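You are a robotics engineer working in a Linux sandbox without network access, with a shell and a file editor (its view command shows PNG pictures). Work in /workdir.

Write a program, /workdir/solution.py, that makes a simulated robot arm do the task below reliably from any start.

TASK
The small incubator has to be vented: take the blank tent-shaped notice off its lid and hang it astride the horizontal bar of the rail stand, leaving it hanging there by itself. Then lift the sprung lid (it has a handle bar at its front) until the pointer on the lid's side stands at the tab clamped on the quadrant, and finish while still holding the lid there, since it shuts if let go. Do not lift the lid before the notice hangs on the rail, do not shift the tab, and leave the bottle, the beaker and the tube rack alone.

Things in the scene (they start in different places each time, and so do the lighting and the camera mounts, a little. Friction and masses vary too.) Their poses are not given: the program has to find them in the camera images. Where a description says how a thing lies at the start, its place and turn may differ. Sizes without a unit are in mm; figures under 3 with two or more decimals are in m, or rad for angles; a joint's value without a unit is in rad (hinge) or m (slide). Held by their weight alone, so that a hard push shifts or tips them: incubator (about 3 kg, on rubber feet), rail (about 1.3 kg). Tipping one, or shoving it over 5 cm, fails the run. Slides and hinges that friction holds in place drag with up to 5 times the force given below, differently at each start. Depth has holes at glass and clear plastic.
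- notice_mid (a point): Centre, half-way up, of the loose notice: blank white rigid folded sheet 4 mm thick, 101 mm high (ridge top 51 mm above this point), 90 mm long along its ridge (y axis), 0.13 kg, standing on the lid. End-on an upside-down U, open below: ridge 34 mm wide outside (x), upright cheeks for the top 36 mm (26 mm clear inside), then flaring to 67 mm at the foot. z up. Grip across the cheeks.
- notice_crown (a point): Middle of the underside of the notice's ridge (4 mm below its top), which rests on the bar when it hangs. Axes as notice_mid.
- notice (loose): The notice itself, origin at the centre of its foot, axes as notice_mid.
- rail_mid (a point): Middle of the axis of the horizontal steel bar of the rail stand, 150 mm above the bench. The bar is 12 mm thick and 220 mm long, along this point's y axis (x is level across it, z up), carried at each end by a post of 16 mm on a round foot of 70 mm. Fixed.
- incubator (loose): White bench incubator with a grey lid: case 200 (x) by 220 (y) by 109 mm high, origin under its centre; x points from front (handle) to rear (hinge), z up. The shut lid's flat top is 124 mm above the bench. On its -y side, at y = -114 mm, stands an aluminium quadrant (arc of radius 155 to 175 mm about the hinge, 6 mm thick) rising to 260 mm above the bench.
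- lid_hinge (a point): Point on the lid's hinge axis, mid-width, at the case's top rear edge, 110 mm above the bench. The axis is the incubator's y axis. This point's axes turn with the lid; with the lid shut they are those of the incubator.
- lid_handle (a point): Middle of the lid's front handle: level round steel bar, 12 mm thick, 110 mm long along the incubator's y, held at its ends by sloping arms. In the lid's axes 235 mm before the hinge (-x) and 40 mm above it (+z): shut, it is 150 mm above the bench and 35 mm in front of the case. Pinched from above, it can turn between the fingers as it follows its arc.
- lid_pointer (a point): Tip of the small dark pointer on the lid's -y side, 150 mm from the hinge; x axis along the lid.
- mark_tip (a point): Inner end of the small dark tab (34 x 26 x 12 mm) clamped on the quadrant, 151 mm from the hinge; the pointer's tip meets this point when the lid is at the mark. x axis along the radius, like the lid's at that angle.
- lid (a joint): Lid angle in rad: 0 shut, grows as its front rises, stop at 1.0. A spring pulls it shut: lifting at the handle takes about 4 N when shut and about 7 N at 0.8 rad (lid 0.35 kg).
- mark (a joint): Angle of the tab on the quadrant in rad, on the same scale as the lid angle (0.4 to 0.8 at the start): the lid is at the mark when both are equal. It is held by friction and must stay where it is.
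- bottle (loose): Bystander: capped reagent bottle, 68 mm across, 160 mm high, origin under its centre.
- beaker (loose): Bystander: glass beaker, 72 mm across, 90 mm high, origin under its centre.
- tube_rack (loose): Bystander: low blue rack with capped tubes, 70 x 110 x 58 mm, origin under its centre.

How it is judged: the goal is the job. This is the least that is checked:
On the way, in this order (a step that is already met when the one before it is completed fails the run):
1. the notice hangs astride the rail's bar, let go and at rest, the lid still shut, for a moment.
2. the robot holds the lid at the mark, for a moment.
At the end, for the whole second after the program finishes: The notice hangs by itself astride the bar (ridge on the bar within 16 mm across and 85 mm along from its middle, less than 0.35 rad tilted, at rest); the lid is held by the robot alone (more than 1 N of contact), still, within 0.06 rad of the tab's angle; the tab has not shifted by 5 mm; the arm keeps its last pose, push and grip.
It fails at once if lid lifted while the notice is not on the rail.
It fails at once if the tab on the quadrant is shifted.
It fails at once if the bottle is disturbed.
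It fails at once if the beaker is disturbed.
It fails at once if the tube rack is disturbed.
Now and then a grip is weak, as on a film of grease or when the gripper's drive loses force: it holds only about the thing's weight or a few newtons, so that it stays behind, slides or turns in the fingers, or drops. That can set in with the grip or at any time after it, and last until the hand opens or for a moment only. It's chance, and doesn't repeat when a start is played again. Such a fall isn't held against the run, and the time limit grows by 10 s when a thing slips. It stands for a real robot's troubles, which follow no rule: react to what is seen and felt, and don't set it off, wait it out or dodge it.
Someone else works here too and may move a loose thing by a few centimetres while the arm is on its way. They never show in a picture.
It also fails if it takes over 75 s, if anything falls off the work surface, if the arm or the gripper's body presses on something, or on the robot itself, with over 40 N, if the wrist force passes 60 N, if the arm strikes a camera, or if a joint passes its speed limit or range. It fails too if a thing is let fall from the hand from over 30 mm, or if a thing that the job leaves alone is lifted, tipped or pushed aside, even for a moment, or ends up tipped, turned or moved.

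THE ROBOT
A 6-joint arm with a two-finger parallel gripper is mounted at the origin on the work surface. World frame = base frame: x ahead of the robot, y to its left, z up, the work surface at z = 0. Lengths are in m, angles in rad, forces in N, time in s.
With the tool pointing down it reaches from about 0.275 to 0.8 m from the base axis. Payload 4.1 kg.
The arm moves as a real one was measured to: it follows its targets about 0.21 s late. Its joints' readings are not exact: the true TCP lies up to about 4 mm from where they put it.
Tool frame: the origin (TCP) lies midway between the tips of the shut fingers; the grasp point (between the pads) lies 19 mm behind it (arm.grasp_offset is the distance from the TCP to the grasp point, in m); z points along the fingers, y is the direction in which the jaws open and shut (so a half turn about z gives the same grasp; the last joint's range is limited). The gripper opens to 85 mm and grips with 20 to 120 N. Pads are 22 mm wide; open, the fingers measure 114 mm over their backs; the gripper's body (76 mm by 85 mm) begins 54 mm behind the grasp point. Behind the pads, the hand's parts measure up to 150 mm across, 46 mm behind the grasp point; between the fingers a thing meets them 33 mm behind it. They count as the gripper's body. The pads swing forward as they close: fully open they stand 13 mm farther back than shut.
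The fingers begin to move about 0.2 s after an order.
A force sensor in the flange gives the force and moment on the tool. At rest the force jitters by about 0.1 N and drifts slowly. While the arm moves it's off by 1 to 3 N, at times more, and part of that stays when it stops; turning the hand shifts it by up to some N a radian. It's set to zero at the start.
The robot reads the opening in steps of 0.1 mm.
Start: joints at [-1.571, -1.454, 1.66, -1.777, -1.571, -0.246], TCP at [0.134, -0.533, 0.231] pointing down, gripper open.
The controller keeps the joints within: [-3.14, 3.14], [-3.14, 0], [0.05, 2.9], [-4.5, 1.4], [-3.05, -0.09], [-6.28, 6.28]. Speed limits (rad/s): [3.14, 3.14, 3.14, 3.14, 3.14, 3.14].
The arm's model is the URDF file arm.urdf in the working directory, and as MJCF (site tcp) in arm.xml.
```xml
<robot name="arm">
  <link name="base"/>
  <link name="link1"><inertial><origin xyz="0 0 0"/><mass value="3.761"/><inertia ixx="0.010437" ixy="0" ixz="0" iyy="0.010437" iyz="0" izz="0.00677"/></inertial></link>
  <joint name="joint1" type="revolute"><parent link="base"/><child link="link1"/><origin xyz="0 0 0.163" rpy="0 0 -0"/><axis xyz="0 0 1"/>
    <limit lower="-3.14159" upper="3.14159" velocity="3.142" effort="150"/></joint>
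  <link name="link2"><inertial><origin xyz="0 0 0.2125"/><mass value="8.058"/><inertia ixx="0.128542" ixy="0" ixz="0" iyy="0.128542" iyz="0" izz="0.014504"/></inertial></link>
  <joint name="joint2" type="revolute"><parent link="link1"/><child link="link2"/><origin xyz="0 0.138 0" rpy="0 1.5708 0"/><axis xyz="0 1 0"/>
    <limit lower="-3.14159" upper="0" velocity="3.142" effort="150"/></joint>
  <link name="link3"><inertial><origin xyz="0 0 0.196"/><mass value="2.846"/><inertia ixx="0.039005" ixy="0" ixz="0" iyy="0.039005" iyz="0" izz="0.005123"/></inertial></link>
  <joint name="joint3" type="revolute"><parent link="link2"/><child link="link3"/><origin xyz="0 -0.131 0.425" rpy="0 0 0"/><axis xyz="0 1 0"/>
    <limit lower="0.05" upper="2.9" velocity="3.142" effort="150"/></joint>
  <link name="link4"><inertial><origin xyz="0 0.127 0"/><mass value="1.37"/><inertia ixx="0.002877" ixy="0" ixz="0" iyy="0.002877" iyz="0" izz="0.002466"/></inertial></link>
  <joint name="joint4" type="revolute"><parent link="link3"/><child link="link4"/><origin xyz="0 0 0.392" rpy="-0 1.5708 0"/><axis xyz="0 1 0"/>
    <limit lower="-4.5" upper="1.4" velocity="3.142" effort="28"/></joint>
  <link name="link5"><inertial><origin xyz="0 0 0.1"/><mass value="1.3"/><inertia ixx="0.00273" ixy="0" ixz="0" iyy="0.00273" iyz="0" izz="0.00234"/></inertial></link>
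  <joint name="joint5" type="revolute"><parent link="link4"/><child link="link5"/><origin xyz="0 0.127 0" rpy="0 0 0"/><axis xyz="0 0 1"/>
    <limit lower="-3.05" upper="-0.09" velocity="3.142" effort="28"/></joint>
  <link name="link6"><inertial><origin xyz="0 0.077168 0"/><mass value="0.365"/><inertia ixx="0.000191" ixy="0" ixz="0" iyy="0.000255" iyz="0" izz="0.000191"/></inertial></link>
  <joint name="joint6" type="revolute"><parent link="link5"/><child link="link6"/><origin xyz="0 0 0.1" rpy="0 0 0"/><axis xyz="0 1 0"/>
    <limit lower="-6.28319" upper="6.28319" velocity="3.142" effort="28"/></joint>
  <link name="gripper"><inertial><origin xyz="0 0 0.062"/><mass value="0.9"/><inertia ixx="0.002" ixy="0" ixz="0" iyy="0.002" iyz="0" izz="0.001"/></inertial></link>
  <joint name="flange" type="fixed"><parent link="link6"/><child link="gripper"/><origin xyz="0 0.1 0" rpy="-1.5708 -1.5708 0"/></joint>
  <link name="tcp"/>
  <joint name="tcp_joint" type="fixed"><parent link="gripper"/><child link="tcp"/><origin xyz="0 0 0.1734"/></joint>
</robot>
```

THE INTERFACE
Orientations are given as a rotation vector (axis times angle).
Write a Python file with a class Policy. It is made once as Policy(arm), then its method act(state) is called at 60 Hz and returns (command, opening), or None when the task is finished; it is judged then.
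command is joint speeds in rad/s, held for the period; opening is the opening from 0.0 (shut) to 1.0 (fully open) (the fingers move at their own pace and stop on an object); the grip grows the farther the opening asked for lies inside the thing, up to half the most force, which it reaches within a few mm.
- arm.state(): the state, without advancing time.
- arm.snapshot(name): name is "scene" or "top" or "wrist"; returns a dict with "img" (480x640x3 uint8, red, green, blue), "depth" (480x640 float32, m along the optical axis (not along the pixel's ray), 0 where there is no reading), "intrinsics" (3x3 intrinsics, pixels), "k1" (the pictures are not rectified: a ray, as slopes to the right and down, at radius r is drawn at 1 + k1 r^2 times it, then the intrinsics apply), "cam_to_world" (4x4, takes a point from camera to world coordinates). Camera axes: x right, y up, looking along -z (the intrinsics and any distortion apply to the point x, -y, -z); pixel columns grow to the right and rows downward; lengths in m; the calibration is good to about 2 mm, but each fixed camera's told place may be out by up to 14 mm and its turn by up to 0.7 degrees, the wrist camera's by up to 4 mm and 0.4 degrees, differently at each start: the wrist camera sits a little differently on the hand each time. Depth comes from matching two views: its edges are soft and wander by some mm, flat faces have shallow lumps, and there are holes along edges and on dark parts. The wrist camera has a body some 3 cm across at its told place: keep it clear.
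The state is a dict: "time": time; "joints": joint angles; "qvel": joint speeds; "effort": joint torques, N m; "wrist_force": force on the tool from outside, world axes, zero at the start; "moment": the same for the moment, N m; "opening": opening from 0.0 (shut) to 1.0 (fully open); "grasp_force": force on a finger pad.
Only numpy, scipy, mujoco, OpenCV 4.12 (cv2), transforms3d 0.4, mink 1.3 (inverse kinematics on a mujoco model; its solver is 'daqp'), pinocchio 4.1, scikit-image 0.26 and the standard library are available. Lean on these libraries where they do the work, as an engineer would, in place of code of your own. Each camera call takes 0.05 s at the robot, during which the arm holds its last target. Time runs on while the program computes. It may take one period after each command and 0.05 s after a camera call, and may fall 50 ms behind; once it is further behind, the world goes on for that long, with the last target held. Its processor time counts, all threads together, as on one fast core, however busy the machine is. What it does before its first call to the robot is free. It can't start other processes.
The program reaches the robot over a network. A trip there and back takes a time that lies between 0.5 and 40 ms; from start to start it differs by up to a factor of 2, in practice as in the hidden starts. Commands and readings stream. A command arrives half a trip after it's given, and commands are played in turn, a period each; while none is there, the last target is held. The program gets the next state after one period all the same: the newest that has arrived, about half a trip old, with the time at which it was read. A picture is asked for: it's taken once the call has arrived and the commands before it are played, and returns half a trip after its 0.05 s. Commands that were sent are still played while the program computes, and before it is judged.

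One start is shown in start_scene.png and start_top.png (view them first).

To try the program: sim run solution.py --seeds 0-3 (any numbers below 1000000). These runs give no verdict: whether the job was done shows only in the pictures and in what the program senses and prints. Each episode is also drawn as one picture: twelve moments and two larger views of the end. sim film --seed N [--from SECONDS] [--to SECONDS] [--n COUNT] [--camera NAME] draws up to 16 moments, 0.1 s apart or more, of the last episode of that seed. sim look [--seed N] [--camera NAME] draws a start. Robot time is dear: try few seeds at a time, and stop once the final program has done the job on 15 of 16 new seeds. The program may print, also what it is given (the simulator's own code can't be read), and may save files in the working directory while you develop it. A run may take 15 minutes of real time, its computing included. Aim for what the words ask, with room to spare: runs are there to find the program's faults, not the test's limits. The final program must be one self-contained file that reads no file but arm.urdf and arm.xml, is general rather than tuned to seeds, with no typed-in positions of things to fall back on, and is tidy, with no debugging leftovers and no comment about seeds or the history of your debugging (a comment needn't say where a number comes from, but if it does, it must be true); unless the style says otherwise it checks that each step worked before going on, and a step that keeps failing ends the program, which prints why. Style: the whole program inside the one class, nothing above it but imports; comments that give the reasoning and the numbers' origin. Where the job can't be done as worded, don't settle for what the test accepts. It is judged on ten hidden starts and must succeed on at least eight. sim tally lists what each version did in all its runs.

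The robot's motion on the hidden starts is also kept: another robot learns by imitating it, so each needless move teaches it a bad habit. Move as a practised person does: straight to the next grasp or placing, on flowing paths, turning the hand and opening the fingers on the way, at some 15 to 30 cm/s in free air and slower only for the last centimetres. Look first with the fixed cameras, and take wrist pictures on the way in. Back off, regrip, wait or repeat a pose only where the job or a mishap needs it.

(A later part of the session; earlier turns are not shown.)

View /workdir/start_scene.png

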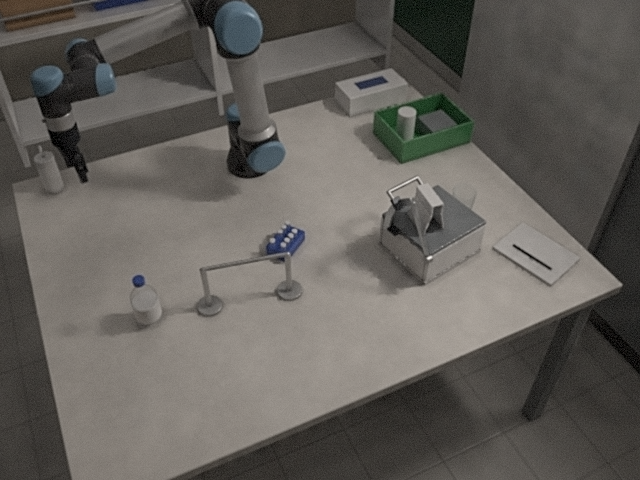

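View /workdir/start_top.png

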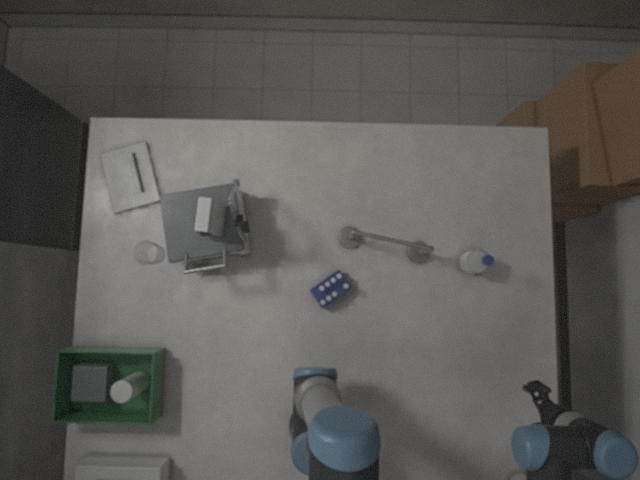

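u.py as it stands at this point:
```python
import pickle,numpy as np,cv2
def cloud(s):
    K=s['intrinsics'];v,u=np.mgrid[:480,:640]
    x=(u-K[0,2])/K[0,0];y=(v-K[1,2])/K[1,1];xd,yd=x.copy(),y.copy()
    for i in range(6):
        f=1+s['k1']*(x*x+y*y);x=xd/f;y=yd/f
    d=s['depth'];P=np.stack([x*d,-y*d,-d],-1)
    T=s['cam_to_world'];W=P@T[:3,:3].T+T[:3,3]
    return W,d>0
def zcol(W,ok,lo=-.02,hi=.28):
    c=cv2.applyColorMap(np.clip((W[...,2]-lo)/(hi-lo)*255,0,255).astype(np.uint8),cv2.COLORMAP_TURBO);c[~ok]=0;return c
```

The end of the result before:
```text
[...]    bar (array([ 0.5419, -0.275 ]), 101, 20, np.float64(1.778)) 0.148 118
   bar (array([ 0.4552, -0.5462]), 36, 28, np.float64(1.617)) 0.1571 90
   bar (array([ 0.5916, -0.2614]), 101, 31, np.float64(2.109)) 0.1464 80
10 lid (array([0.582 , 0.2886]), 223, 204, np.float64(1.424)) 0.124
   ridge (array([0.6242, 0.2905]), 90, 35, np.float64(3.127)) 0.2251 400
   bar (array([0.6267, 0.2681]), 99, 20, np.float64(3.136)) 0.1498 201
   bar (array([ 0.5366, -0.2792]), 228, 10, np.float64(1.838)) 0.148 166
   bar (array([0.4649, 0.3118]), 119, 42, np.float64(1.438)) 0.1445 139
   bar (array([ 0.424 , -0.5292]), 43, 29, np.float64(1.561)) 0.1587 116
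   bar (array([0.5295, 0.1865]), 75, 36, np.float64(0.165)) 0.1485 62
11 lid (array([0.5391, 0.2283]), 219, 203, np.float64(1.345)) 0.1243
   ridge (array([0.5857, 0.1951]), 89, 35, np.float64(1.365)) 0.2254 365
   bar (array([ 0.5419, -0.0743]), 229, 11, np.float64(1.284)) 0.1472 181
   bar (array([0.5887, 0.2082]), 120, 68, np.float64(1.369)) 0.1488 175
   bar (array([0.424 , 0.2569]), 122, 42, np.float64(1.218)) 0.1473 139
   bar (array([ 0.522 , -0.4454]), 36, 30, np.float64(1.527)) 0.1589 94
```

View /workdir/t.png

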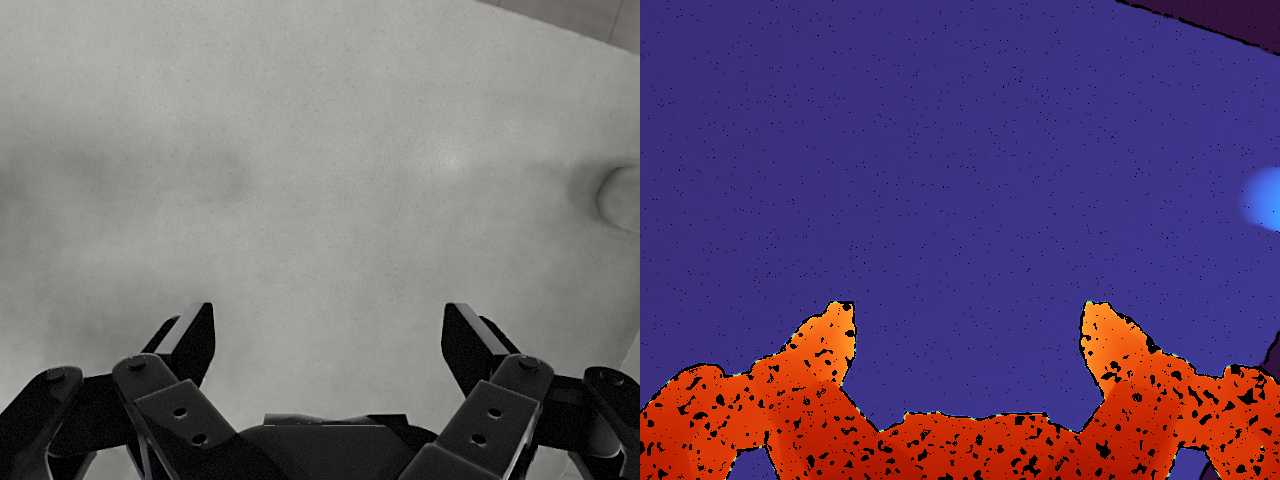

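```bash
cd /workdir; cat > v.py <<'E'
from u import *
import mujoco
m=mujoco.MjModel.from_xml_path('arm.xml');D=mujoco.MjData(m)
np.set_printoptions(precision=1,suppress=True,linewidth=200)
cr=[]
for i in range(12):
  d=pickle.load(open(f'data/c{i}.pkl','rb'))
  D.qpos[:]=d['state']['joints'];mujoco.mj_kinematics(m,D);T=np.eye(4);T[:3,:3]=D.site_xmat[0].reshape(3,3);T[:3,3]=D.site_xpos[0]
  for s in d['wrist']:
    W,ok=cloud(s);L=(W-T[:3,3])@T[:3,:3]*1000
    core=cv2.erode(((s['depth']<.2)&ok).astype(np.uint8),np.ones((3,3)))>0
    out=[]
    for sg in (1,-1):
        k=core&(L[...,1]*sg>25)&(L[...,2]>-40)&(L[...,2]<0)
        p=L[k];out+= [np.percentile(p[:,1]*sg,5)*sg,np.median(p[:,1]),np.percentile(p[:,0],80),np.percentile(p[:,2],99)]
    P=W[ok&(abs(W[...,2])<.02)];A=np.c_[P[:,:2]-P[:,:2].mean(0),np.ones(len(P))];c=np.linalg.lstsq(A,P[:,2],rcond=None)[0]
    print(i,np.array(out),'mid',np.array([out[0]+out[4],out[1]+out[5]])/2,'table',c*1000,np.std(A@c-P[:,2]).round(4),s['intrinsics'][:2].ravel()[[0,2,5]],np.linalg.inv(T)[:3]@s['cam_to_world'][:,3]*1000)
  cr.append(cv2.convertScaleAbs(s['img'][270:420,130:540,::-1],alpha=2))
cv2.imwrite('t.png',np.vstack([np.hstack(cr[i*3:i*3+3]) for i in range(4)]))
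p=L[core]
for z in range(-90,0,6):
    q=p[(p[:,2]>z)&(p[:,2]<z+6)]
    if len(q):print(z,np.percentile(q[:,1],[.5,99.5]),np.percentile(q[:,0],[1,99]))
E
python v.py
```

View /workdir/t.png

```text
0 [ 43.9  44.5   8.4 -16.1 -40.9 -41.6   8.4 -16.6] mid [1.5 1.5] table [ 1.9  7.1 -1.9] 0.0014 [389.7 315.8 236.5] [  66.6   -3.3 -142.5]
0 [ 43.8  44.4   8.4 -15.6 -40.9 -41.6   8.4 -15.1] mid [1.4 1.4] table [ 1.9  7.  -1.9] 0.0014 [389.7 315.8 236.5] [  66.6   -3.3 -142.5]
1 [ 39.7  40.4   9.2 -16.2 -44.7 -45.4   9.2 -14.6] mid [-2.5 -2.5] table [-1.7  7.  -1.5] 0.0014 [389.7 315.8 236.5] [  66.6   -3.3 -142.5]
1 [ 39.8  40.4   9.2 -15.9 -44.8 -45.4   9.1 -15.9] mid [-2.5 -2.5] table [-1.7  7.  -1.5] 0.0015 [389.7 315.8 236.5] [  66.6   -3.3 -142.5]
2 [ 43.2  43.7   7.1 -13.5 -41.7 -42.3   7.7 -14.6] mid [0.7 0.7] table [-6.1  3.7 -3.6] 0.0014 [389.7 315.8 236.5] [  66.6   -3.3 -142.5]
2 [ 43.2  43.7   7.3 -14.1 -41.6 -42.3   7.7 -13.4] mid [0.8 0.7] table [-6.   3.7 -3.7] 0.0014 [389.7 315.8 236.5] [  66.6   -3.3 -142.5]
3 [ 42.8  43.4  10.8 -14.8 -42.  -42.7  11.  -14.9] mid [0.4 0.3] table [-0.6  7.  -0.8] 0.0013 [389.7 315.8 236.5] [  66.6   -3.3 -142.5]
3 [ 42.8  43.4  10.6 -15.4 -42.  -42.9  11.  -17.5] mid [0.4 0.3] table [-0.6  7.  -0.8] 0.0013 [389.7 315.8 236.5] [  66.6   -3.3 -142.5]
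4 [ 42.5  43.2  11.3 -11.8 -42.1 -42.8  11.1 -11.7] mid [0.2 0.2] table [-2.3  6.8 -5.8] 0.0017 [389.7 315.8 236.5] [  66.6   -3.3 -142.5]
4 [ 42.5  43.2  11.3 -11.5 -42.1 -42.8  11.2 -11.3] mid [0.2 0.2] table [-2.3  6.8 -5.8] 0.0017 [389.7 315.8 236.5] [  66.6   -3.3 -142.5]
5 [ 43.5  44.1  13.4 -14.5 -41.1 -41.7  13.5 -13. ] mid [1.2 1.2] table [-3.2  4.8 -3.7] 0.0017 [389.7 315.8 236.5] [  66.6   -3.3 -142.5]
5 [ 43.5  44.1  13.3 -13.9 -41.1 -41.8  13.5 -14. ] mid [1.2 1.2] table [-3.2  4.8 -3.7] 0.0017 [389.7 315.8 236.5] [  66.6   -3.3 -142.5]
6 [ 43.8  44.4  10.7 -15.5 -40.9 -41.5  10.5 -17.1] mid [1.5 1.4] table [-1.5  7.   0.8] 0.0012 [389.7 315.8 236.5] [  66.6   -3.3 -142.5]
6 [ 43.8  44.4  10.6 -16.4 -40.8 -41.5  10.7 -16.3] mid [1.5 1.4] table [-1.5  7.   0.8] 0.0012 [389.7 315.8 236.5] [  66.6   -3.3 -142.5]
7 [ 41.5  42.1  10.8 -13.8 -43.3 -44.   10.3 -15.3] mid [-0.9 -0.9] table [-5.4  8.1 -1.9] 0.0013 [389.7 315.8 236.5] [  66.6   -3.3 -142.5]
7 [ 41.5  42.1  10.8 -16.1 -43.2 -43.9  10.2 -14.7] mid [-0.9 -0.9] table [-5.4  8.  -1.9] 0.0013 [389.7 315.8 236.5] [  66.6   -3.3 -142.5]
8 [ 41.2  41.8   9.5 -16.1 -43.7 -44.3   9.8 -14.6] mid [-1.3 -1.2] table [-6.7  4.8 -2.2] 0.0013 [389.7 315.8 236.5] [  66.6   -3.3 -142.5]
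8 [ 41.2  41.7   9.3 -14.5 -43.7 -44.2   9.7 -14.6] mid [-1.2 -1.2] table [-6.7  4.8 -2.2] 0.0013 [389.7 315.8 236.5] [  66.6   -3.3 -142.5]
9 [ 44.   44.6  10.3 -15.7 -40.5 -41.1  10.6 -16.7] mid [1.8 1.8] table [-3.1  0.4 -0.8] 0.0013 [389.7 315.8 236.5] [  66.6   -3.3 -142.5]
9 [ 44.1  44.6  10.5 -16.5 -40.5 -41.1  10.6 -15.9] mid [1.8 1.7] table [-3.   0.4 -0.8] 0.0013 [389.7 315.8 236.5] [  66.6   -3.3 -142.5]
10 [ 40.3  40.9   8.3 -12.1 -44.6 -45.3   8.2 -11. ] mid [-2.2 -2.2] table [ 0.1  5.4 -4.8] 0.0016 [389.7 315.8 236.5] [  66.6   -3.3 -142.5]
10 [ 40.2  40.8   8.3 -11.6 -44.6 -45.3   8.2 -13.5] mid [-2.2 -2.2] table [ 0.2  5.3 -4.8] 0.0016 [389.7 315.8 236.5] [  66.6   -3.3 -142.5]
11 [ 43.6  44.2   7.5 -14.1 -41.2 -41.7   7.6 -13.9] mid [1.2 1.2] table [-8.9  4.2 -3.5] 0.0013 [389.7 315.8 236.5] [  66.6   -3.3 -142.5]
11 [ 43.6  44.2   7.4 -12.2 -41.1 -41.7   7.4 -12.7] mid [1.2 1.3] table [-8.9  4.2 -3.5] 0.0013 [389.7 315.8 236.5] [  66.6   -3.3 -142.5]
-90 [-63.1  60.6] [ 1.6 15. ]
-84 [-67.1  62.1] [-3.5 14.6]
-78 [-70.4  68.7] [-11.3  14.5]
-72 [-71.4  72.9] [-13.6  13.6]
-66 [-71.3  73.1] [-13.2  10.4]
-60 [-68.6  70.6] [ 2.9 10.8]
-54 [-69.3  73.2] [-0.8  9.3]
-48 [-53.1  53.5] [-7.   8.4]
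-42 [-54.5  56.1] [-11.8   8.3]
-36 [-54.5  56.6] [-13.3   8.2]
-30 [-53.5  57.5] [-13.9   8.4]
-24 [-54.9  56. ] [-13.    8.4]
-18 [-46.2  49.9] [-12.6   7.5]
-12 [-44.   48.9] [-17.8   4.4]
```

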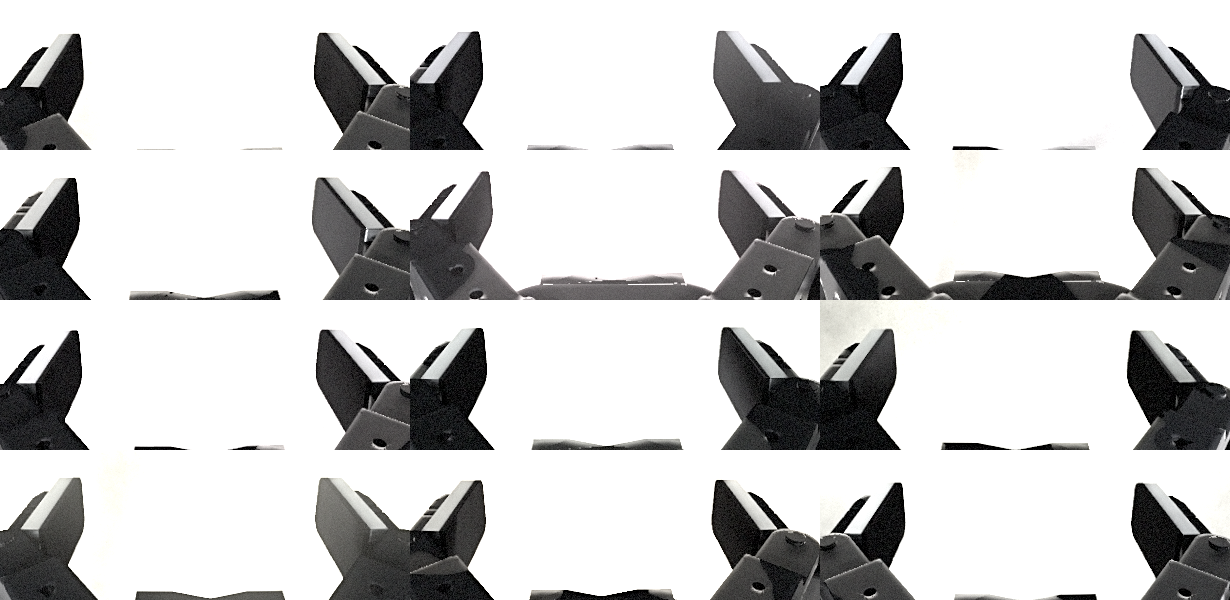

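```bash
cd /workdir; cat > explore.py <<'E'
import numpy as np, pickle, mujoco, mink, cv2, time
class Policy:
    def __init__(s, arm):
        s.arm=arm; s.m=mujoco.MjModel.from_xml_path('arm.xml'); s.c=mink.Configuration(s.m)
        s.task=mink.FrameTask('tcp','site',1.,1.); s.job=s.run(); s.moves=[]; s.k=0; s.log=[]; s.pics=[]; s.op=1.
    def snap(s,n):
        t=time.process_time();p=s.arm.snapshot(n); s.pics.append((n,s.k,s.st,p,s.arm.state())); return p
    def move(s,d,T):
        s.moves.append((s.k/60,T,np.array(d,float))); s.goal=s.goal+d
    def wait(s,T):
        for i in range(int(T*60)): yield
    def run(s):
        s.c.update(s.st['joints']); T=s.c.get_transform_frame_to_world('tcp','site').as_matrix()
        s.p0=np.r_[T[:3,3],np.arctan2(T[1,0],T[0,0])]; s.goal=s.p0.copy()
        s.snap('top');s.snap('wrist')
        s.move([0,0,.09,0],1.); s.move(np.r_[.5626,.2529,s.goal[2],2.414-np.pi]-s.goal,4.); s.op=.7
        yield from s.wait(3.); s.snap('wrist')
        yield from s.wait(.5); s.snap('wrist')
        yield from s.wait(.4); s.snap('wrist'); s.move([0,0,-.05,0],.7)
        yield from s.wait(.6); s.snap('wrist')
        yield from s.wait(.8); s.snap('wrist')
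        s.move([0,0,.05,0],.7);yield from s.wait(.6)
        s.move(np.r_[.6088,-.0947,.3,1.736-np.pi]-s.goal,1.8)
        yield from s.wait(1.4); s.snap('wrist')
        yield from s.wait(1.); s.snap('wrist'); s.snap('top')
        s.move(np.r_[.41,.292,.3,1.326-np.pi]-s.goal,2.);s.op=.45
        yield from s.wait(1.3); s.snap('wrist')
        yield from s.wait(.5); s.snap('wrist')
        s.move([0,0,-.11,0],1.)
        yield from s.wait(.6); s.snap('wrist')
        yield from s.wait(1); s.snap('wrist');s.op=0
        yield from s.wait(1); s.snap('wrist')
        pickle.dump((s.log,s.pics),open('ex.pkl','wb'))
    def act(s,st):
        s.st=st
        try: next(s.job)
        except StopIteration: return None
        s.k+=1;p=s.p0.copy()
        for t0,T,d in s.moves:
            u=min(1,(s.k/60-t0)/T);p+=d*(u*u*(3-2*u))
        c,n=np.cos(p[3]),np.sin(p[3])
        s.task.set_target(mink.SE3.from_rotation_and_translation(mink.SO3.from_matrix(np.array([[c,n,0],[n,-c,0],[0,0,-1.]])),p[:3]))
        t=time.process_time()
        v=mink.solve_ik(s.c,[s.task],1/60,'daqp',damping=1e-6); s.c.integrate_inplace(v,1/60)
        s.log.append((st,p,s.c.q.copy(),s.op,time.process_time()-t))
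        return v,s.op
E
sim run explore.py --seeds 0; cat > v.py <<'E'
from u import *
log,pics=pickle.load(open('ex.pkl','rb'))
np.set_printoptions(precision=3,suppress=True,linewidth=200)
ims=[np.hstack([p[3]['img'][...,::-1],zcol(*cloud(p[3]),lo=.08,hi=.28)]) for p in pics[2:] if p[0]=='wrist']
cv2.imwrite('t.png',cv2.resize(np.vstack([np.hstack(ims[i*2:i*2+2]) for i in range(6)]),None,fx=.7,fy=.7,interpolation=cv2.INTER_AREA))
for p in pics:print(p[0],p[1],p[2]['time'],p[4]['time'])
for k in list(range(0,30,2))+list(range(165,230,1))+list(range(len(log)-64,len(log),4)):
    st,p,q,op,t=log[k];print(k,round(st['time'],3),q[0].round(4),st['joints'][0].round(4),st['qvel'][0].round(3),st['wrist_force'],round(st['opening'],3),round(t*1000,1))
print(log[-1][2]-log[-1][0]['joints'])
E
python v.py
```

View /workdir/t.png

```text
seed 0: ran (14.85 s, 0.08 s of it while the program computed)
  peaks (forces smoothed over 0.04 s; joint_speed as a share of its limit): {'wrist_N': 1.12, 'joint_speed': 0.29}
seed 0 drawn, picture: /workdir/pics/film_13_0.png
1 run
top 0 0.0 0.05
wrist 0 0.0 0.1
wrist 180 3.1 3.15
wrist 210 3.65 3.7083
wrist 234 4.1083 4.1583
wrist 270 4.7583 4.8083
wrist 318 5.6083 5.6583
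wrist 438 7.6583 7.7083
wrist 498 8.7083 8.7583
top 498 8.7083 8.8167
wrist 576 10.1167 10.1667
wrist 606 10.6667 10.7167
wrist 642 11.3167 11.3667
wrist 702 12.3667 12.4167
wrist 762 13.4167 13.4667
0 0.0 -1.5711 -1.5711 0.001 [0. 0. 0.] 1.0 0.0
2 0.133 -1.5707 -1.5711 -0.0 [-0.25  -0.245  0.183] 1.0 0.0
4 0.167 -1.5701 -1.5711 0.0 [0.189 0.049 0.072] 1.0 0.0
6 0.2 -1.5691 -1.5711 -0.001 [-0.461 -0.021 -0.445] 1.0 0.0
8 0.233 -1.5678 -1.571 0.003 [-0.352 -0.164 -0.477] 1.0 0.0
10 0.267 -1.5662 -1.5708 0.008 [-0.097 -0.518 -0.54 ] 1.0 0.0
12 0.3 -1.5642 -1.5705 0.012 [-0.538 -0.376 -0.274] 1.0 0.0
14 0.333 -1.5619 -1.57 0.018 [-0.6   -0.177 -0.549] 0.959 0.7
16 0.367 -1.5594 -1.5692 0.025 [-0.715  0.234 -0.285] 0.91 0.0
18 0.4 -1.5564 -1.5683 0.034 [-0.819 -0.269 -0.043] 0.857 0.0
20 0.433 -1.5532 -1.567 0.042 [-0.521 -0.742 -0.329] 0.804 0.0
22 0.467 -1.5496 -1.5655 0.051 [-0.556 -0.378 -0.73 ] 0.748 0.0
24 0.5 -1.5457 -1.5636 0.059 [-0.405 -0.377 -0.376] 0.707 0.0
26 0.533 -1.5415 -1.5615 0.069 [-0.674  0.455 -1.999] 0.701 0.0
28 0.567 -1.5369 -1.5591 0.078 [-0.356  0.345 -2.122] 0.701 0.0
165 2.85 -0.129 -0.2803 0.729 [-3.309 -1.47   0.936] 0.699 0.0
166 2.867 -0.1192 -0.2682 0.72 [-3.729 -1.175  0.441] 0.699 0.0
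167 2.883 -0.1096 -0.2563 0.709 [-3.647 -1.662  0.293] 0.699 0.0
168 2.9 -0.1002 -0.2446 0.699 [-3.067 -1.204  0.567] 0.699 0.0
169 2.917 -0.091 -0.233 0.687 [-2.32  -0.038 -0.425] 0.699 0.0
170 2.933 -0.0819 -0.2216 0.678 [-3.582  0.645  0.195] 0.699 0.2
171 2.95 -0.0731 -0.2104 0.668 [-3.137  0.024  0.709] 0.699 0.0
172 2.967 -0.0643 -0.1993 0.658 [-3.365  0.496  1.144] 0.699 0.0
173 2.983 -0.0558 -0.1885 0.647 [-3.946 -1.559  0.618] 0.699 0.0
174 3.0 -0.0474 -0.1778 0.634 [-4.998 -2.663  0.705] 0.699 0.0
175 3.017 -0.0392 -0.1672 0.626 [-5.08  -2.937  1.836] 0.699 0.8
176 3.033 -0.0312 -0.1569 0.616 [-3.337 -1.336  1.94 ] 0.699 0.0
177 3.05 -0.0233 -0.1467 0.605 [-4.294 -1.588  1.312] 0.699 0.0
178 3.067 -0.0155 -0.1367 0.596 [-4.344  0.656  0.413] 0.699 0.0
179 3.083 -0.008 -0.1269 0.585 [-3.156  1.497  0.939] 0.699 0.0
180 3.1 -0.0006 -0.1173 0.574 [-3.027  1.401  0.687] 0.699 0.0
181 3.167 0.0067 -0.0806 0.512 [-4.712  0.476 -1.049] 0.699 0.0
182 3.183 0.0138 -0.0724 0.476 [-3.865  0.032 -0.718] 0.699 0.0
183 3.2 0.0207 -0.0648 0.44 [-4.371 -0.205 -0.15 ] 0.699 0.6
184 3.217 0.0275 -0.0577 0.417 [-4.483 -1.162  0.899] 0.699 0.0
185 3.233 0.0341 -0.0509 0.402 [-3.669 -0.898 -0.919] 0.699 0.0
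186 3.25 0.0406 -0.0443 0.392 [-4.201 -0.739  0.506] 0.699 0.0
187 3.267 0.047 -0.0378 0.388 [-4.003 -0.484  0.802] 0.699 0.0
188 3.283 0.0532 -0.0313 0.385 [-4.1   -0.939 -0.308] 0.699 0.0
189 3.3 0.0592 -0.0249 0.383 [-4.366 -1.153 -0.561] 0.699 0.0
190 3.317 0.0651 -0.0186 0.382 [-3.537 -2.571 -0.248] 0.699 0.0
191 3.333 0.0709 -0.0122 0.381 [-4.136 -1.24  -0.814] 0.699 0.0
192 3.35 0.0765 -0.0058 0.381 [-5.112 -2.132  0.414] 0.699 0.0
193 3.367 0.082 0.0005 0.379 [-4.881 -1.926 -0.104] 0.699 0.0
194 3.383 0.0874 0.0069 0.378 [-4.969 -0.789 -0.947] 0.699 0.0
195 3.4 0.0926 0.0132 0.376 [-5.444 -1.271  0.71 ] 0.699 0.4
196 3.417 0.0977 0.0194 0.373 [-6.07  -0.852  0.748] 0.699 0.0
197 3.433 0.1027 0.0256 0.369 [-4.874 -0.291  1.178] 0.699 0.0
198 3.45 0.1075 0.0317 0.365 [-5.143 -0.46   1.098] 0.699 0.0
199 3.467 0.1122 0.0378 0.361 [-4.944 -0.298 -0.146] 0.699 0.0
200 3.483 0.1168 0.0438 0.356 [-4.635  0.727 -0.528] 0.699 0.8
201 3.5 0.1212 0.0497 0.35 [-3.793  0.211 -1.076] 0.699 0.6
202 3.517 0.1255 0.0555 0.344 [-4.041  0.24  -1.068] 0.699 0.0
203 3.533 0.1297 0.0612 0.34 [-3.632 -0.152 -1.652] 0.699 0.0
204 3.55 0.1338 0.0668 0.333 [-4.059 -1.548 -1.128] 0.699 0.0
205 3.567 0.1377 0.0723 0.327 [-4.649 -2.029 -0.151] 0.699 0.0
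206 3.583 0.1416 0.0777 0.321 [-4.704 -0.736 -0.095] 0.699 0.0
207 3.6 0.1453 0.0829 0.314 [-5.715 -0.214 -1.54 ] 0.699 0.0
208 3.617 0.1489 0.0881 0.308 [-5.357 -0.702 -1.321] 0.699 0.0
209 3.633 0.1523 0.0932 0.299 [-5.875 -0.632 -1.979] 0.699 0.5
210 3.65 0.1557 0.0981 0.293 [-5.614 -0.38  -0.679] 0.699 0.0
211 3.725 0.1589 0.1186 0.245 [-5.845 -0.095  0.083] 0.699 0.0
212 3.742 0.162 0.1226 0.225 [-4.887 -0.412 -0.204] 0.699 0.0
213 3.758 0.165 0.1262 0.208 [-4.108 -0.128  0.534] 0.699 0.0
214 3.775 0.1679 0.1295 0.194 [-4.569 -0.824  0.484] 0.699 0.0
215 3.792 0.1707 0.1327 0.185 [-4.804 -1.063  0.24 ] 0.699 0.0
216 3.808 0.1734 0.1357 0.18 [-4.624 -0.868 -0.814] 0.699 0.0
217 3.825 0.1759 0.1387 0.177 [-4.199 -0.861  0.135] 0.699 0.0
218 3.842 0.1783 0.1416 0.173 [-4.586 -0.467  0.252] 0.699 0.0
219 3.858 0.1807 0.1445 0.171 [-4.865 -0.65  -0.047] 0.699 0.0
220 3.875 0.1829 0.1474 0.17 [-4.307 -0.232  0.191] 0.699 0.8
221 3.892 0.185 0.1502 0.169 [-4.692 -0.491 -0.904] 0.699 0.0
222 3.908 0.1869 0.153 0.168 [-4.279 -0.294 -0.724] 0.699 0.4
223 3.925 0.1888 0.1558 0.164 [-5.63  -0.208 -0.573] 0.699 0.0
224 3.942 0.1906 0.1585 0.161 [-5.612  0.127 -1.244] 0.699 0.0
225 3.958 0.1922 0.1611 0.158 [-5.241 -0.05  -0.275] 0.699 0.0
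226 3.975 0.1937 0.1638 0.155 [-5.247 -0.806 -0.126] 0.699 0.0
227 3.992 0.1952 0.1663 0.151 [-5.233  0.58   0.584] 0.699 0.0
228 4.008 0.1965 0.1688 0.146 [-5.038  0.431 -0.205] 0.699 0.0
229 4.025 0.1977 0.1712 0.142 [-5.522  0.36   0.074] 0.699 0.0
698 12.3 0.3494 0.3494 0.001 [ 3.55  -1.422 -0.056] 0.45 0.0
702 12.367 0.3494 0.3494 -0.001 [ 4.013 -1.587  0.2  ] 0.45 0.0
706 12.483 0.3494 0.3494 -0.0 [ 3.824 -1.547  0.422] 0.45 0.6
710 12.55 0.3494 0.3494 -0.001 [ 3.773 -1.668  0.384] 0.45 0.0
714 12.617 0.3494 0.3494 0.002 [ 3.953 -1.619  0.335] 0.45 0.6
718 12.683 0.3494 0.3494 0.001 [ 3.871 -1.473 -0.007] 0.352 0.0
722 12.75 0.3494 0.3494 0.0 [ 3.575 -1.673  0.313] 0.235 0.0
726 12.817 0.3494 0.3494 0.0 [ 3.749 -1.607 -0.096] 0.118 0.0
730 12.883 0.3494 0.3494 0.001 [ 3.838 -1.481  0.351] 0.009 0.0
734 12.95 0.3494 0.3494 0.0 [ 3.496 -1.493  0.027] 0.0 0.8
738 13.017 0.3494 0.3494 -0.001 [ 4.064 -1.383  0.291] 0.0 0.0
742 13.083 0.3494 0.3494 -0.001 [ 3.737 -1.521  0.403] 0.0 0.0
746 13.15 0.3494 0.3494 -0.0 [ 3.997 -1.65   0.195] 0.0 0.0
750 13.217 0.3494 0.3494 -0.001 [ 3.7   -1.563  0.281] 0.0 0.8
754 13.283 0.3494 0.3494 -0.0 [ 3.672 -1.78   0.38 ] 0.0 0.0
758 13.35 0.3494 0.3494 0.002 [ 3.788 -1.578  0.399] 0.0 0.0
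[-0.  0.  0.  0.  0. -0.]
```

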